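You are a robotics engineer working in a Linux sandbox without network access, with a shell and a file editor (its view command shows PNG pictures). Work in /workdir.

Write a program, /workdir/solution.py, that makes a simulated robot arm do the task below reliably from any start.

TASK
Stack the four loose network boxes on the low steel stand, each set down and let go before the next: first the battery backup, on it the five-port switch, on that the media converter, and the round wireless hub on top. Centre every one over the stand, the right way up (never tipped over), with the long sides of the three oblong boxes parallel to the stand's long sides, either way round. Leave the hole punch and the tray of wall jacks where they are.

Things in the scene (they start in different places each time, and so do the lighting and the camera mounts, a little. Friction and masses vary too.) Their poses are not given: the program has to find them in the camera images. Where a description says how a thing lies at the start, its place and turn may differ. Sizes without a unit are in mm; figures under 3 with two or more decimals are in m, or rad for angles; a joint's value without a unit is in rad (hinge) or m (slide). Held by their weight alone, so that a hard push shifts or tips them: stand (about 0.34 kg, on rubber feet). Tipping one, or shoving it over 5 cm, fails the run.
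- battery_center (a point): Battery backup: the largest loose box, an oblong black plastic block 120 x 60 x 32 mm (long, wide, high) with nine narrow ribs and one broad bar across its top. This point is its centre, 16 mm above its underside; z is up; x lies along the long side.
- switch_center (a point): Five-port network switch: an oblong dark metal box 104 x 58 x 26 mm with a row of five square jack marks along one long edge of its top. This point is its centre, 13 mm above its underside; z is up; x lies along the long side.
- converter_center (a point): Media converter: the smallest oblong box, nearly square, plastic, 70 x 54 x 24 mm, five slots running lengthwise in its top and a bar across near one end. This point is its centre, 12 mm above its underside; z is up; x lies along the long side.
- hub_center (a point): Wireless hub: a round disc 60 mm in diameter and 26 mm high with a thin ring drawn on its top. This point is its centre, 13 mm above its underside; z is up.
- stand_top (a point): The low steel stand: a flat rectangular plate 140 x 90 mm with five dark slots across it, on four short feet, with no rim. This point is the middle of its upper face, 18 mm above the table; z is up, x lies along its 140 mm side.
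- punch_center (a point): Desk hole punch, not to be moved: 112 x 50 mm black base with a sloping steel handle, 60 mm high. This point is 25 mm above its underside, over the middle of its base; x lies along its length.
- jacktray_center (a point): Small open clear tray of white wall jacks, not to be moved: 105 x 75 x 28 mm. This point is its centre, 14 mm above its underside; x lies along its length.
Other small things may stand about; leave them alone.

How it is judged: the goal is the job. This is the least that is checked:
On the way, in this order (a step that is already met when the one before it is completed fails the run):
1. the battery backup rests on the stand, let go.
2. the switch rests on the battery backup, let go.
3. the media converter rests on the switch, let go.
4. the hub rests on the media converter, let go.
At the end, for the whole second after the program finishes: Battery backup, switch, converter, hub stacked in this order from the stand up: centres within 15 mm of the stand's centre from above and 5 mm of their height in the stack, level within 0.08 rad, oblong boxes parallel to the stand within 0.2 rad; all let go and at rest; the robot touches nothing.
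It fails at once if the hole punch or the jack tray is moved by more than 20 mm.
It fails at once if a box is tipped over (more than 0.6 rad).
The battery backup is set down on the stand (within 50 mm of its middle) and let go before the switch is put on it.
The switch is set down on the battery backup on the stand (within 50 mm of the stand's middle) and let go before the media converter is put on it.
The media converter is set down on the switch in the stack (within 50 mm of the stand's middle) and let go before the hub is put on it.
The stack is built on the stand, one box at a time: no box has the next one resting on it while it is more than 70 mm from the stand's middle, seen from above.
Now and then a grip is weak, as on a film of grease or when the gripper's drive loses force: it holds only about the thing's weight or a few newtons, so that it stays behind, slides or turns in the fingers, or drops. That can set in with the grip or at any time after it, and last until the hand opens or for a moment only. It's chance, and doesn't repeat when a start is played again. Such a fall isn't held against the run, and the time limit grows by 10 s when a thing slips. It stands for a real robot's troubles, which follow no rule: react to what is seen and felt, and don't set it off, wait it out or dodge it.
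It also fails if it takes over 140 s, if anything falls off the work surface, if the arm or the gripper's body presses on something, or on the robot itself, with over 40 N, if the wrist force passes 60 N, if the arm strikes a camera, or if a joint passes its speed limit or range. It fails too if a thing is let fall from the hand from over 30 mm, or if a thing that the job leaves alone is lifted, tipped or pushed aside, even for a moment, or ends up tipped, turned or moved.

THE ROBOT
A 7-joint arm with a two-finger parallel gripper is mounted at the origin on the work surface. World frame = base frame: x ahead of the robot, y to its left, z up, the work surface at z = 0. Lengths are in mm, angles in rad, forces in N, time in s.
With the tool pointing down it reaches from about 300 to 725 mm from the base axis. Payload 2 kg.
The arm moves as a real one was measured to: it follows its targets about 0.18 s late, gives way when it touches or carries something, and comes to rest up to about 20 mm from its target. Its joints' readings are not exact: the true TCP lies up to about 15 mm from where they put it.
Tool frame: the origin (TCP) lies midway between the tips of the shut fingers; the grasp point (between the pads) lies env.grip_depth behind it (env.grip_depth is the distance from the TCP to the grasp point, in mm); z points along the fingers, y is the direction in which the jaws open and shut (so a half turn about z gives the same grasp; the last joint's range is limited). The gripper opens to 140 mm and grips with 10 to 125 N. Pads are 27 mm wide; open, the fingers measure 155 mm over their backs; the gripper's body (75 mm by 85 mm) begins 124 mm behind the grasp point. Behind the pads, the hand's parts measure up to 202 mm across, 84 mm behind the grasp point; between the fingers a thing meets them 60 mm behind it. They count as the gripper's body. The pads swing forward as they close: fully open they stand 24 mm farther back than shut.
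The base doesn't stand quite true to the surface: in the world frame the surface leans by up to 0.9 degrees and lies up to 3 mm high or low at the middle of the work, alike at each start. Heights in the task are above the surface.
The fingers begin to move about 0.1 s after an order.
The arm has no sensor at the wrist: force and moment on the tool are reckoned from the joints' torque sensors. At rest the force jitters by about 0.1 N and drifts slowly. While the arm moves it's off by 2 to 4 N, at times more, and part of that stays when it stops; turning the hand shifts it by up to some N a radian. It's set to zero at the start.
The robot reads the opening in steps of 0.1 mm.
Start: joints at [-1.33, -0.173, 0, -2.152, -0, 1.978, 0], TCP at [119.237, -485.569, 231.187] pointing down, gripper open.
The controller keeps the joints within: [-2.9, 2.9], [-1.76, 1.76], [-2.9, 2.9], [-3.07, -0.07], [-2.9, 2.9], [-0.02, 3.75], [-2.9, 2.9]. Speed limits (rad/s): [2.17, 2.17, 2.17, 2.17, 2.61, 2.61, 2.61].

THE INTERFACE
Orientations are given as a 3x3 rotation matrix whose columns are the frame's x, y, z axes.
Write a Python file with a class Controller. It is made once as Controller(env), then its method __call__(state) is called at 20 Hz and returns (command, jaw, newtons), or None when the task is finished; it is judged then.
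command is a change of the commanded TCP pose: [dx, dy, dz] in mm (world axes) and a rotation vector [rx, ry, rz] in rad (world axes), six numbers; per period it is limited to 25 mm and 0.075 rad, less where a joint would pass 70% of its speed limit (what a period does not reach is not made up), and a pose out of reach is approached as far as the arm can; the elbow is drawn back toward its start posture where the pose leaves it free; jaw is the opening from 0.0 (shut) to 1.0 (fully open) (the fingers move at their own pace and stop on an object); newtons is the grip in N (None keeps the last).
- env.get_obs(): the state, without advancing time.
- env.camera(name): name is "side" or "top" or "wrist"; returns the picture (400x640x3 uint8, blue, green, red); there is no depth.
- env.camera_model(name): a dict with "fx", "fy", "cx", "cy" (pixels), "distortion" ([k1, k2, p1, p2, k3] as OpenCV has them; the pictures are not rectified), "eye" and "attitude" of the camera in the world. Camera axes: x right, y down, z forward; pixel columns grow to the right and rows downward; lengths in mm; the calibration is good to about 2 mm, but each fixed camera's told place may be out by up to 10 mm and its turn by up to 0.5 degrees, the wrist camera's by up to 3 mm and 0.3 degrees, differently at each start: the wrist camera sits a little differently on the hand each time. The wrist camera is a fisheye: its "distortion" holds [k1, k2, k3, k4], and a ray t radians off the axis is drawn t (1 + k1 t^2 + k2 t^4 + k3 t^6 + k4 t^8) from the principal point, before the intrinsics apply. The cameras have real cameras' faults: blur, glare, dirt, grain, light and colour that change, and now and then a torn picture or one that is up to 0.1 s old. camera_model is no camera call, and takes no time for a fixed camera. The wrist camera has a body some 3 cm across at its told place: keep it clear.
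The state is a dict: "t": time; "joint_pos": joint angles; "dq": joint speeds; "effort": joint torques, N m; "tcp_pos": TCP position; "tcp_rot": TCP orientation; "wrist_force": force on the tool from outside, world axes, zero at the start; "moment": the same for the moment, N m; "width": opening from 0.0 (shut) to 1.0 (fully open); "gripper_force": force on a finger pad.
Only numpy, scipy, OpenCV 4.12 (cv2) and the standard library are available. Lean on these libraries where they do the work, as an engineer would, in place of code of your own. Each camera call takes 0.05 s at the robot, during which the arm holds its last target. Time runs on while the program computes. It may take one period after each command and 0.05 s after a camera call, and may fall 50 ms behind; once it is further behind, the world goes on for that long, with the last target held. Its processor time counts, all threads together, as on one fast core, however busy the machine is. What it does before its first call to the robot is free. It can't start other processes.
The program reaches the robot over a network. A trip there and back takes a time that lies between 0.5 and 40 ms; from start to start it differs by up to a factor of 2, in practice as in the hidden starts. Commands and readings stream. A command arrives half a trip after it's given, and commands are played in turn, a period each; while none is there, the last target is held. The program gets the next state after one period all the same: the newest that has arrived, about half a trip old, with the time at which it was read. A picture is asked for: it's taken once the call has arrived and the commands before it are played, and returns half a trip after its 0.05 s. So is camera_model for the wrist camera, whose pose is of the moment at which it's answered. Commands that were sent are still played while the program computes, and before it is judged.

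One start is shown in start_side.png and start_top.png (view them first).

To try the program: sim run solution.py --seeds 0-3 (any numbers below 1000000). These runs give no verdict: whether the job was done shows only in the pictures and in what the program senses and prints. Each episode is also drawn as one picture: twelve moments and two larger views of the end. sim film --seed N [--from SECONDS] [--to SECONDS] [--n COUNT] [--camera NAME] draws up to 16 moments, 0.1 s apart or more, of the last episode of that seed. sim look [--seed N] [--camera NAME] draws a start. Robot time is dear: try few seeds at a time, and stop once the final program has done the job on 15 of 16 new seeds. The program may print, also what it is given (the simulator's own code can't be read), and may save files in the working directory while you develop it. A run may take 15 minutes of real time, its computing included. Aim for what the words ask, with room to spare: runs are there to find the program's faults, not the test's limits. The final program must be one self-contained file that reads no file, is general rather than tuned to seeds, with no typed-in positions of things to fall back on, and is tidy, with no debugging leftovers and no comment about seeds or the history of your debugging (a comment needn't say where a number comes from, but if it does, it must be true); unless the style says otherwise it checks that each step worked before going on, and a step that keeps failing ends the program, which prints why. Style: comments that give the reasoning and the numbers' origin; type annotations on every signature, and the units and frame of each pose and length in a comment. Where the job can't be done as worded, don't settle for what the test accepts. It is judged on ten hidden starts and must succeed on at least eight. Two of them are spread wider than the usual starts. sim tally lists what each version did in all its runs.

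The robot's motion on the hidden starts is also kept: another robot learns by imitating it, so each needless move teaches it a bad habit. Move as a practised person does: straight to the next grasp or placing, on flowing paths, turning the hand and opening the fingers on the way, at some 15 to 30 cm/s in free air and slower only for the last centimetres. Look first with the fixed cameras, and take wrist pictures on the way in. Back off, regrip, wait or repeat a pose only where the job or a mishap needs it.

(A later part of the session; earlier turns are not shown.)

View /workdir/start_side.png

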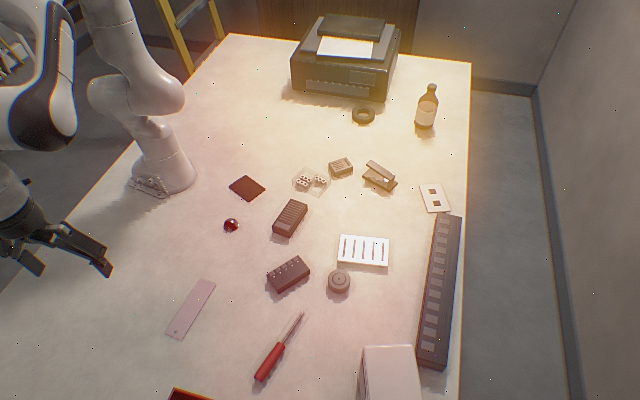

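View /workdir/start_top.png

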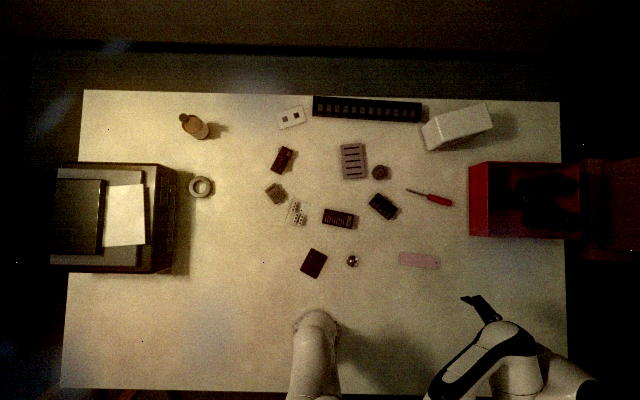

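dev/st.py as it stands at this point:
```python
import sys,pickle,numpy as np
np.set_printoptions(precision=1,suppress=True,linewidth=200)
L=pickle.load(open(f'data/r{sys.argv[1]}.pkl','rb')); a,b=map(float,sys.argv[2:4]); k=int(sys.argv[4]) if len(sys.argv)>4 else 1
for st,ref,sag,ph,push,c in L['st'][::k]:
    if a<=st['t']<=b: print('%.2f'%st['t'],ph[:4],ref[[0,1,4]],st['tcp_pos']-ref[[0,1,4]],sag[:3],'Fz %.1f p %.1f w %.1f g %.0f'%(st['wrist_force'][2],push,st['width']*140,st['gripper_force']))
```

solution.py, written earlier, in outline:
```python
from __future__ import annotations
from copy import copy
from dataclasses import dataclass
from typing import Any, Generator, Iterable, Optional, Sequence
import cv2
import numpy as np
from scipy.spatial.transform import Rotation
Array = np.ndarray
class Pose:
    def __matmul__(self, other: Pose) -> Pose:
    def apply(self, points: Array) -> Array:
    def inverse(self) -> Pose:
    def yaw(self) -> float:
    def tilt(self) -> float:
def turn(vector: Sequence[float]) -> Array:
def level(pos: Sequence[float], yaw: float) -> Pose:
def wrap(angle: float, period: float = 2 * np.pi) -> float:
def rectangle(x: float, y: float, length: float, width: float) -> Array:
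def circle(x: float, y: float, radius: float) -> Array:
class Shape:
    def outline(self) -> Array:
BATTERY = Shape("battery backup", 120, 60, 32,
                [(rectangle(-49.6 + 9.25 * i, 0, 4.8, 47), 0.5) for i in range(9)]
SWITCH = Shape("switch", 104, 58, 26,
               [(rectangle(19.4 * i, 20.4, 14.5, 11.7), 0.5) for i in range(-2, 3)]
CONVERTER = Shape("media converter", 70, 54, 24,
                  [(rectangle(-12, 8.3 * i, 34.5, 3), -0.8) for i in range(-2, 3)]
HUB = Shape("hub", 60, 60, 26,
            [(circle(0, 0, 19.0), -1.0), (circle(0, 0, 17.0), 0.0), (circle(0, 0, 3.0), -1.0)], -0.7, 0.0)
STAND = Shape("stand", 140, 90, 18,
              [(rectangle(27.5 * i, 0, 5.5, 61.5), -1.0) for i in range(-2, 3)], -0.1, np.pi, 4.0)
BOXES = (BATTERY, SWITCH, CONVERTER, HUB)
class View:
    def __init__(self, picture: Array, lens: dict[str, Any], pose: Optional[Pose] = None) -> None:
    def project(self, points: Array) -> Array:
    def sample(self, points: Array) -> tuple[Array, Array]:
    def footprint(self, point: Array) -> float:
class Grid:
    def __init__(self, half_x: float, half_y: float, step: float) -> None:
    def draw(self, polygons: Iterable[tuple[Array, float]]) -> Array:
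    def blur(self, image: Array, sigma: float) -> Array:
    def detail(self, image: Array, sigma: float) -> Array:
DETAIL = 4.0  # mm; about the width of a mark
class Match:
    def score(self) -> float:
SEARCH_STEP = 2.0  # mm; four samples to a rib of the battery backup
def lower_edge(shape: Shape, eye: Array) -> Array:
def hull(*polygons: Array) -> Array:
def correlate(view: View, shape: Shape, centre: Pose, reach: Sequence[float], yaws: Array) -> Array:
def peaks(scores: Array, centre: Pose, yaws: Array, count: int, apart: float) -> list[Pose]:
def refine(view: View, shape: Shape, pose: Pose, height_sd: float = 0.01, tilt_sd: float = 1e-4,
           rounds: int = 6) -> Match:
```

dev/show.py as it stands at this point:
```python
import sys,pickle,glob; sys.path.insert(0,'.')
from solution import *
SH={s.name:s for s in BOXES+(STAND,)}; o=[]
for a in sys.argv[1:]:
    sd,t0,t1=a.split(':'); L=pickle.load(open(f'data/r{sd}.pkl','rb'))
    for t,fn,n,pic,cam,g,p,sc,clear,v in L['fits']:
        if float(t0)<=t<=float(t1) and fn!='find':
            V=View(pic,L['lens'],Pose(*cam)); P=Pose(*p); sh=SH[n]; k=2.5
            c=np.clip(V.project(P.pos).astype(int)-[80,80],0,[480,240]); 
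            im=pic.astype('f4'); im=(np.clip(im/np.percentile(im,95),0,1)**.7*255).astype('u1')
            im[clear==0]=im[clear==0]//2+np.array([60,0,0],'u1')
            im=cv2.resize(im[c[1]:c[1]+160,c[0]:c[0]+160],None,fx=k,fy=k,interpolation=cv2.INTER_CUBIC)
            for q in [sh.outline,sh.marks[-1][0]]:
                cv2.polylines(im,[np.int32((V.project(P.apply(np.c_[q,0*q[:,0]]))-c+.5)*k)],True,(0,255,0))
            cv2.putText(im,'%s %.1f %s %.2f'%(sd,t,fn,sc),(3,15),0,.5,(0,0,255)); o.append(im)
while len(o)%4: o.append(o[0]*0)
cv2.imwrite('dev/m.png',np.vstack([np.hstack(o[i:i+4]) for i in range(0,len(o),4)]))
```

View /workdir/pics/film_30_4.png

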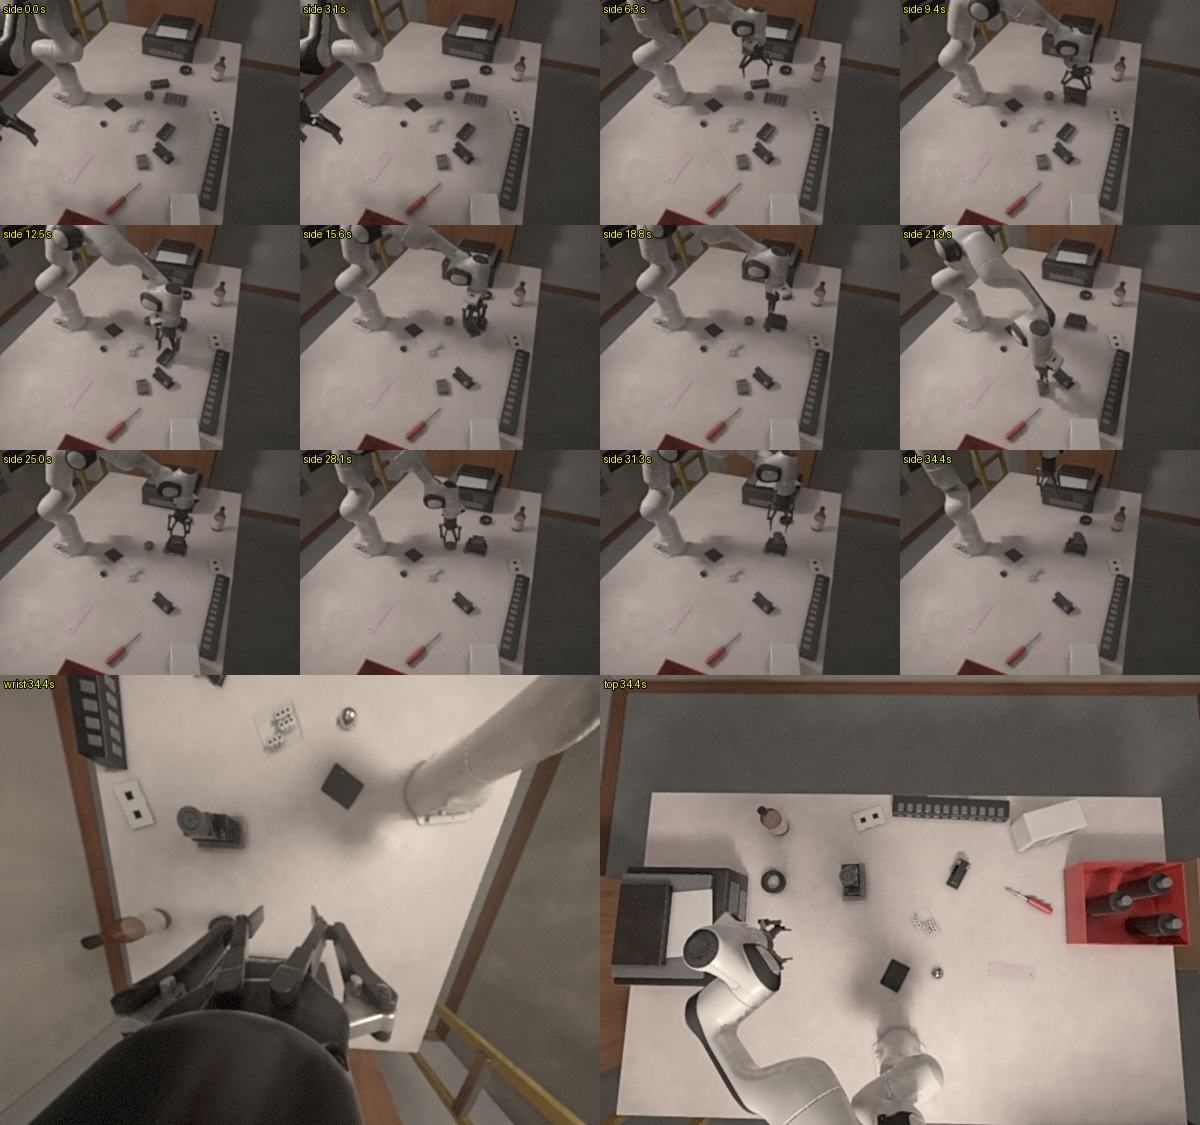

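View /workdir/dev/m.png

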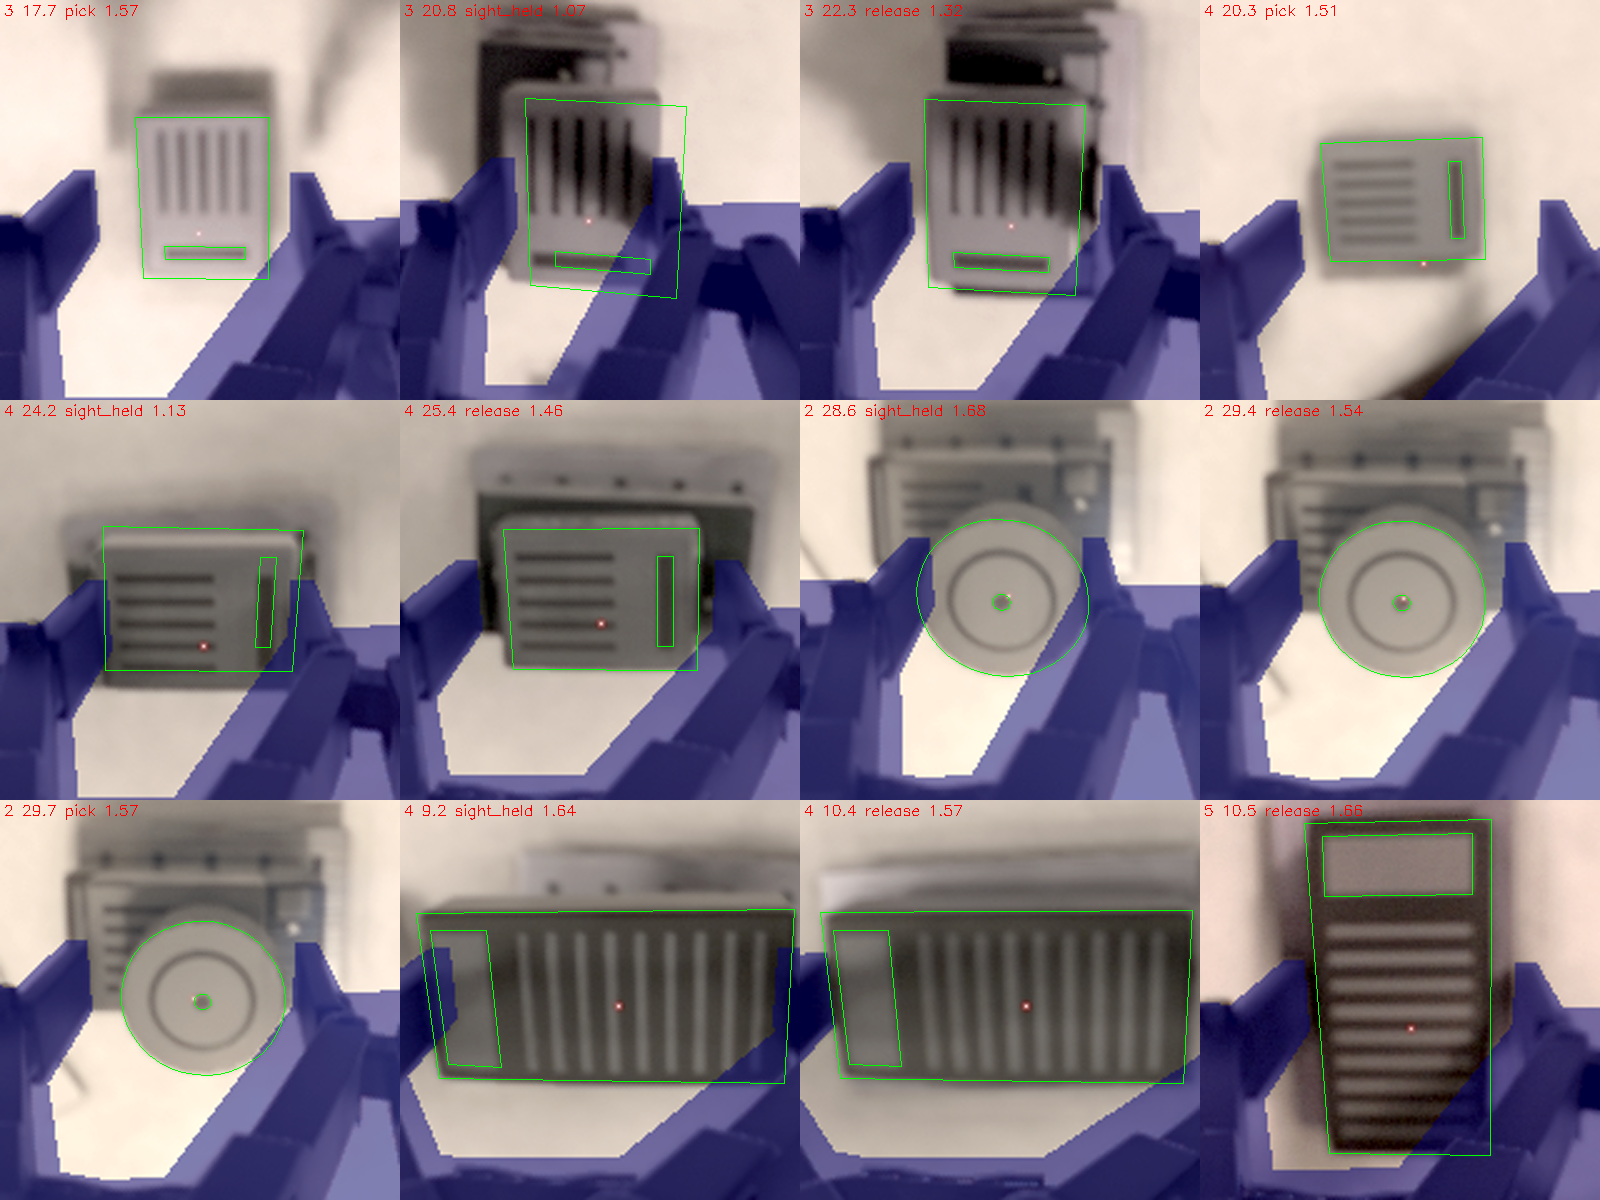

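```bash
cd /workdir; cat > dev/dyn.py <<'E'
import sys,pickle,glob; sys.path.insert(0,'.')
from solution import *
np.set_printoptions(precision=2,suppress=True,linewidth=220)
DH=[(0,333,0),(0,0,-1),(0,316,1),(82.5,0,1),(-82.5,384,-1),(0,0,1),(88,0,1)]
def frames(q):
    T=Pose(np.zeros(3),np.eye(3)); o=[]
    for (a,d,al),x in zip(DH,q):
        T=T@Pose(np.array([a,0,0.]),turn([al*np.pi/2,0,0]))@Pose(np.array([0,0,d]),turn([0,0,x])); o.append(T)
    return o
def jac(q,p): return np.array([np.r_[np.cross(f.rot[:,2],p-f.pos),f.rot[:,2]] for f in frames(q)]).T
def load(sd):
    L=pickle.load(open(f'data/r{sd}.pkl','rb'))['st']
    c=Pose(L[0][0]['tcp_pos'],L[0][0]['tcp_rot']); sent=[]
    for st,ref,sag,ph,push,cmd in L[:-1]:
        sent.append((st['t'],c)); c=shifted(c,cmd); sent.append((st['t']+.05,c))
    return L,sent
if __name__=='__main__':
  for sd in sys.argv[1:]:
    L,sent=load(sd); A=[];B=[]; s=np.zeros(7); qp=L[0][0]['joint_pos']
    for st,ref,sag,ph,push,cmd in L[1:-1]:
        P=Pose(st['tcp_pos'],st['tcp_rot']); J=jac(st['joint_pos'],P.pos)
        s=np.clip(s+(st['joint_pos']-qp)/.002,-1,1); qp=st['joint_pos']
        e=np.mean([difference(P,between([x for x in sent if abs(x[0]-st['t'])<4],st['t']-LAG+dt)) for dt in(-.04,.025,.09)],0)
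        W=np.array([1,1,1,200,200,200])
        if ph=='release' : continue
        A.append(W[:,None]*np.c_[J*s*1e-3,J*st['dq']*1e-3,J*1e-3,J@(J[2]*1e-6)[:,None]*(st['gripper_force']>5)]); B.append(W*e)
    print(sd,frames(st['joint_pos'])[-1].inverse().apply(P.pos))
    A=np.array(A);B=np.array(B); x=np.linalg.lstsq(np.r_[A.reshape(-1,22),.05*np.eye(22)],np.r_[B.ravel(),np.zeros(22)],rcond=None)[0]
    print(' fric',x[:7],'\n visc',x[7:14],'\n const',x[14:],'\n sd',B.std(0),'->',(B-A@x).std(0))
E
python3 dev/dyn.py 2 3 4 5; python3 dev/st.py 2 28 29.6; python3 dev/st.py 3 6.8 8.5
```

```text
2 [  0.    -0.   350.87]
 fric [  0.08   1.3    0.89  -1.37  -7.13  -7.81 -12.63] 
 visc [ 35.61 -32.99  15.33 -32.72  17.22 -34.67  26.49] 
 const [-7.26  3.98  3.61 -2.37  2.72  3.62 -7.2  -3.53] 
 sd [6.14 4.71 4.12 1.76 2.36 2.54] -> [3.45 2.44 3.77 1.37 1.84 1.59]
3 [  0.    -0.   350.87]
 fric [ -1.57   0.32  -0.1   -0.26  -9.79  -9.41 -12.15] 
 visc [ 37.2  -45.63  19.16 -40.98  16.05 -50.59  15.23] 
 const [-0.53  5.06 -0.93 -1.48 -4.77  3.23 -0.93 -1.05] 
 sd [6.96 4.74 4.74 2.15 3.06 2.06] -> [3.59 2.42 3.74 1.68 2.11 1.72]
4 [  0.    -0.   350.87]
 fric [  1.    -1.22   1.33  -2.93 -13.58 -10.46 -13.09] 
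 visc [ 25.99 -36.2   20.08 -31.11  53.59 -41.38  23.38] 
 const [ 2.83  6.3  -4.83  2.27 -3.5   0.69 -0.8  -3.57] 
 sd [7.28 5.54 4.83 2.78 2.37 2.49] -> [3.72 2.32 3.8  1.72 1.91 1.55]
5 [ -0.    -0.   350.87]
 fric [ -0.12   1.76   0.48  -2.61  -8.39  -8.89 -13.25] 
 visc [ 32.64 -48.46  13.79 -44.08  24.08 -48.61  20.64] 
 const [ 4.62  2.04 -5.85 -2.55 -3.77  5.91  0.66 -1.31] 
 sd [7.55 4.6  4.58 1.87 2.5  2.75] -> [3.68 2.53 4.25 1.62 1.52 1.35]
28.02 carr [681.1 152.1 131.5] [-17.   71.9  -0.1] [ 2.9 -4.2 -2. ] Fz -0.1 p 2.6 w 57.9 g 41
28.07 carr [685.4 138.5 131.5] [-18.3  73.3   1.4] [ 3.3 -4.6 -1.8] Fz 0.8 p 2.2 w 57.9 g 41
28.12 carr [689.6 125.3 131.5] [-19.2  72.7   1.2] [ 3.7 -5.2 -2. ] Fz -1.4 p -0.4 w 57.9 g 41
28.17 carr [693.6 112.9 131.5] [-20.1  70.1   0.3] [ 3.9 -6.1 -2.2] Fz -1.4 p -0.5 w 57.9 g 41
28.22 carr [697.3 101.4 129.7] [-20.7  65.8   1. ] [ 4.  -7.4 -2.5] Fz -1.7 p -1.1 w 57.9 g 41
28.27 carr [700.5  91.3 126.3] [-21.   60.3   3.3] [ 4.  -8.8 -2.9] Fz -1.1 p -0.8 w 57.9 g 41
28.32 carr [703.3  82.7 122.7] [-21.   53.8   6.2] [  3.8 -10.2  -3.3] Fz -1.7 p -1.5 w 57.9 g 41
28.37 carr [705.4  75.9 118.8] [-20.2  46.5   9.5] [  3.4 -11.7  -3.6] Fz -0.8 p -0.5 w 57.9 g 41
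28.42 carr [707.   71.1 115.3] [-18.7  38.7  12.5] [  3.  -12.9  -4. ] Fz -1.5 p -0.9 w 57.9 g 41
28.47 carr [707.7  68.7 112.2] [-16.5  30.3  14.7] [  2.5 -13.8  -4.3] Fz -0.8 p 0.2 w 57.9 g 41
28.52 carr [707.8  68.5 110.4] [-13.9  21.6  15. ] [  2.  -14.5  -4.5] Fz -0.6 p 0.6 w 57.9 g 41
28.57 carr [707.8  68.2 107.4] [-11.8  14.8  15.7] [  1.  -14.3  -4.5] Fz -1.4 p 1.4 w 57.9 g 41
28.69 carr [707.8  68.  104.7] [-8.9  5.8 10.7] [ -0.1 -13.9  -4.6] Fz -0.8 p 0.6 w 57.9 g 41
28.74 carr [707.7  67.7 102.2] [-8.4  5.5 10.2] [ -1.1 -13.2  -4.7] Fz -1.2 p -0.0 w 57.9 g 41
28.79 carr [707.7  67.6 102.2] [-8.   6.1  7.6] [ -2.  -12.4  -5. ] Fz 0.4 p 1.7 w 57.9 g 41
28.84 carr [707.7  67.5  99.8] [-7.8  6.6  7.9] [ -2.9 -11.7  -5.4] Fz 0.4 p 1.4 w 57.9 g 41
28.89 carr [707.7  67.5  97.8] [-7.8  7.   8.1] [ -3.6 -11.   -5.7] Fz -1.2 p -0.4 w 57.9 g 41
28.94 carr [707.7  67.5  96.1] [-7.8  7.   8.1] [ -4.4 -10.3  -6. ] Fz -1.3 p -0.5 w 57.9 g 41
28.99 carr [707.7  67.5  94.3] [-7.8  7.   8.6] [-5.2 -9.6 -6.1] Fz -1.1 p -0.3 w 57.9 g 41
29.04 carr [707.7  67.5  92.6] [-7.9  7.   9.2] [-6.  -8.9 -6. ] Fz -1.2 p -0.6 w 57.9 g 41
29.09 rele [707.7  67.5 100.8] [-7.7  6.9  0. ] [-6.  -8.9 -6. ] Fz 7.2 p 7.9 w 57.9 g 49
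29.14 rele [707.7  67.5 100.8] [-7.   6.9  0.3] [-6.  -8.9 -6. ] Fz -0.2 p 0.8 w 57.9 g 41
29.19 rele [707.7  67.5 100.8] [-6.1  6.8 -0. ] [-6.  -8.9 -6. ] Fz 4.4 p 5.4 w 57.9 g 46
29.24 rele [707.7  67.5 100.8] [-5.6  6.6  0.3] [-6.  -8.9 -6. ] Fz 0.1 p 1.3 w 62.0 g 0
29.29 pick [707.7  67.5 103.3] [-4.9  6.2 -1.6] [-6.6 -7.8 -5. ] Fz -0.2 p 1.0 w 74.1 g 0
29.43 pick [707.7  67.5 108.3] [-2.7  5.3 -4.4] [-7.  -7.  -4.4] Fz 0.6 p 1.3 w 77.9 g 0
29.48 pick [707.7  67.5 115.8] [ -2.3   5.1 -11.5] [-7.3 -6.3 -4. ] Fz 1.1 p 1.8 w 77.9 g 0
29.52 pick [707.7  67.5 125.8] [ -1.9   5.  -21.1] [-7.4 -5.9 -3.6] Fz 0.3 p 0.6 w 77.9 g 0
29.57 pick [707.2  68.7 133.3] [ -1.    3.6 -28.2] [-7.  -5.4 -3.3] Fz -0.1 p -1.6 w 77.9 g 0
6.83 carr [466.1   7.9  71.9] [ 11.5 -59.3   5.1] [  5.    6.7 -12.5] Fz -6.8 p -1.0 w 118.4 g 52
6.88 carr [463.8  15.5  67.9] [  8.6 -57.3   8.6] [  3.7   6.8 -12.8] Fz -7.1 p -1.2 w 118.4 g 52
6.93 carr [462.2  21.   61.5] [  5.7 -52.5  14.7] [  2.5   6.5 -13. ] Fz -6.5 p -0.3 w 118.4 g 52
6.98 carr [461.2  24.1  54.8] [  2.9 -45.1  21. ] [  1.5   6.1 -13.2] Fz -5.5 p 0.7 w 118.4 g 52
7.03 carr [461.   24.7  48.8] [  0.4 -35.5  26.1] [  0.6   5.6 -13.3] Fz -5.8 p 0.7 w 118.4 g 52
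7.08 carr [461.   24.7  43.4] [ -1.6 -26.   29.9] [ -0.1   5.3 -13.3] Fz -5.5 p 1.4 w 118.4 g 52
7.13 carr [461.   24.6  38. ] [ -3.2 -17.5  32.5] [ -1.    5.2 -12.7] Fz -7.2 p 0.1 w 118.4 g 52
7.28 carr [461.1  24.4  33.2] [-7.3 -2.6 25.5] [ -2.1   5.1 -11.9] Fz -7.0 p -0.3 w 118.4 g 52
7.33 carr [461.1  24.1  28.9] [-9.2 -0.9 25.7] [ -3.4   5.  -11.1] Fz -7.5 p -1.2 w 118.4 g 52
7.38 carr [461.2  23.9  25. ] [-10.7  -0.5  26.2] [ -4.8   4.8 -10.4] Fz -6.5 p 0.2 w 118.4 g 52
7.42 carr [461.2  23.8  21.5] [-11.1  -0.8  26.7] [-6.   4.6 -9.8] Fz -7.2 p -0.5 w 118.4 g 52
7.47 carr [461.2  23.8  18.3] [-10.5  -1.5  26.7] [-7.1  4.2 -9.5] Fz -7.2 p -0.6 w 118.4 g 52
7.53 carr [461.2  23.8  15.5] [-9.4 -2.7 26.1] [-7.8  3.7 -9.1] Fz -5.9 p 0.8 w 118.4 g 52
7.58 carr [461.2  23.8  12.9] [-8.1 -3.9 24.7] [-8.3  3.1 -8.5] Fz -5.7 p 0.9 w 118.4 g 52
7.62 carr [461.2  23.8  10.6] [-7.  -4.9 22.7] [-8.8  2.4 -7.9] Fz -6.4 p 0.5 w 118.4 g 52
7.67 carr [461.2  23.8   8.6] [-6.3 -5.6 20.1] [-9.3  1.8 -7.5] Fz -4.6 p 2.4 w 118.4 g 52
7.72 carr [461.2  23.8   6.7] [-6.1 -5.7 17.3] [-9.9  1.1 -7.3] Fz -6.4 p 0.7 w 118.4 g 52
7.78 carr [461.2  23.8   4.9] [-6.2 -5.5 14.6] [-10.6   0.6  -7.3] Fz -8.1 p -1.2 w 118.4 g 52
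7.83 carr [461.2  23.8   3.2] [-6.4 -5.  12.2] [-11.3   0.2  -7.5] Fz -6.9 p -0.2 w 118.4 g 52
7.88 carr [461.2  23.8   1.4] [-6.7 -4.2 10.3] [-12.1  -0.1  -7.8] Fz -7.3 p -0.9 w 118.4 g 52
7.92 carr [461.2  23.8  -0.3] [-6.8 -3.3  8.9] [-12.9  -0.3  -8.1] Fz -6.4 p -0.0 w 118.4 g 52
7.97 rele [461.2  23.8   6.2] [-6.6 -2.5  0. ] [-12.9  -0.3  -8.1] Fz 18.1 p 24.5 w 118.5 g 55
8.03 rele [461.2  23.8   6.2] [-5.  -2.5  0.7] [-12.9  -0.3  -8.1] Fz -3.9 p 2.5 w 118.4 g 52
8.07 rele [461.2  23.8   6.2] [-3.2 -2.2  0.8] [-12.9  -0.3  -8.1] Fz -5.7 p 0.7 w 118.4 g 52
8.12 rele [461.2  23.8   6.2] [-2.4 -1.8  0.4] [-12.9  -0.3  -8.1] Fz -2.1 p 4.3 w 120.8 g 0
8.18 rele [461.2  23.8   6.2] [-1.  -1.5  0.8] [-12.9  -0.3  -8.1] Fz -2.9 p 3.5 w 132.5 g 0
8.22 pick [461.2  23.8   8.7] [ 1.3 -1.2 -0.5] [-11.9  -0.5  -7.2] Fz -3.1 p 5.4 w 138.3 g 0
8.36 pick [461.2  23.8  13.7] [ 6.3 -0.7 -2.6] [-10.8  -0.6  -6.4] Fz -1.3 p 4.8 w 138.5 g 0
8.41 pick [461.2  23.8  21.2] [ 7.  -0.7 -9.7] [-9.8 -0.7 -5.7] Fz -1.8 p 3.0 w 138.5 g 0
8.46 pick [461.2  23.8  31.2] [  7.3  -0.7 -19.5] [-9.  -0.7 -5.1] Fz -2.3 p 1.2 w 138.5 g 0
```

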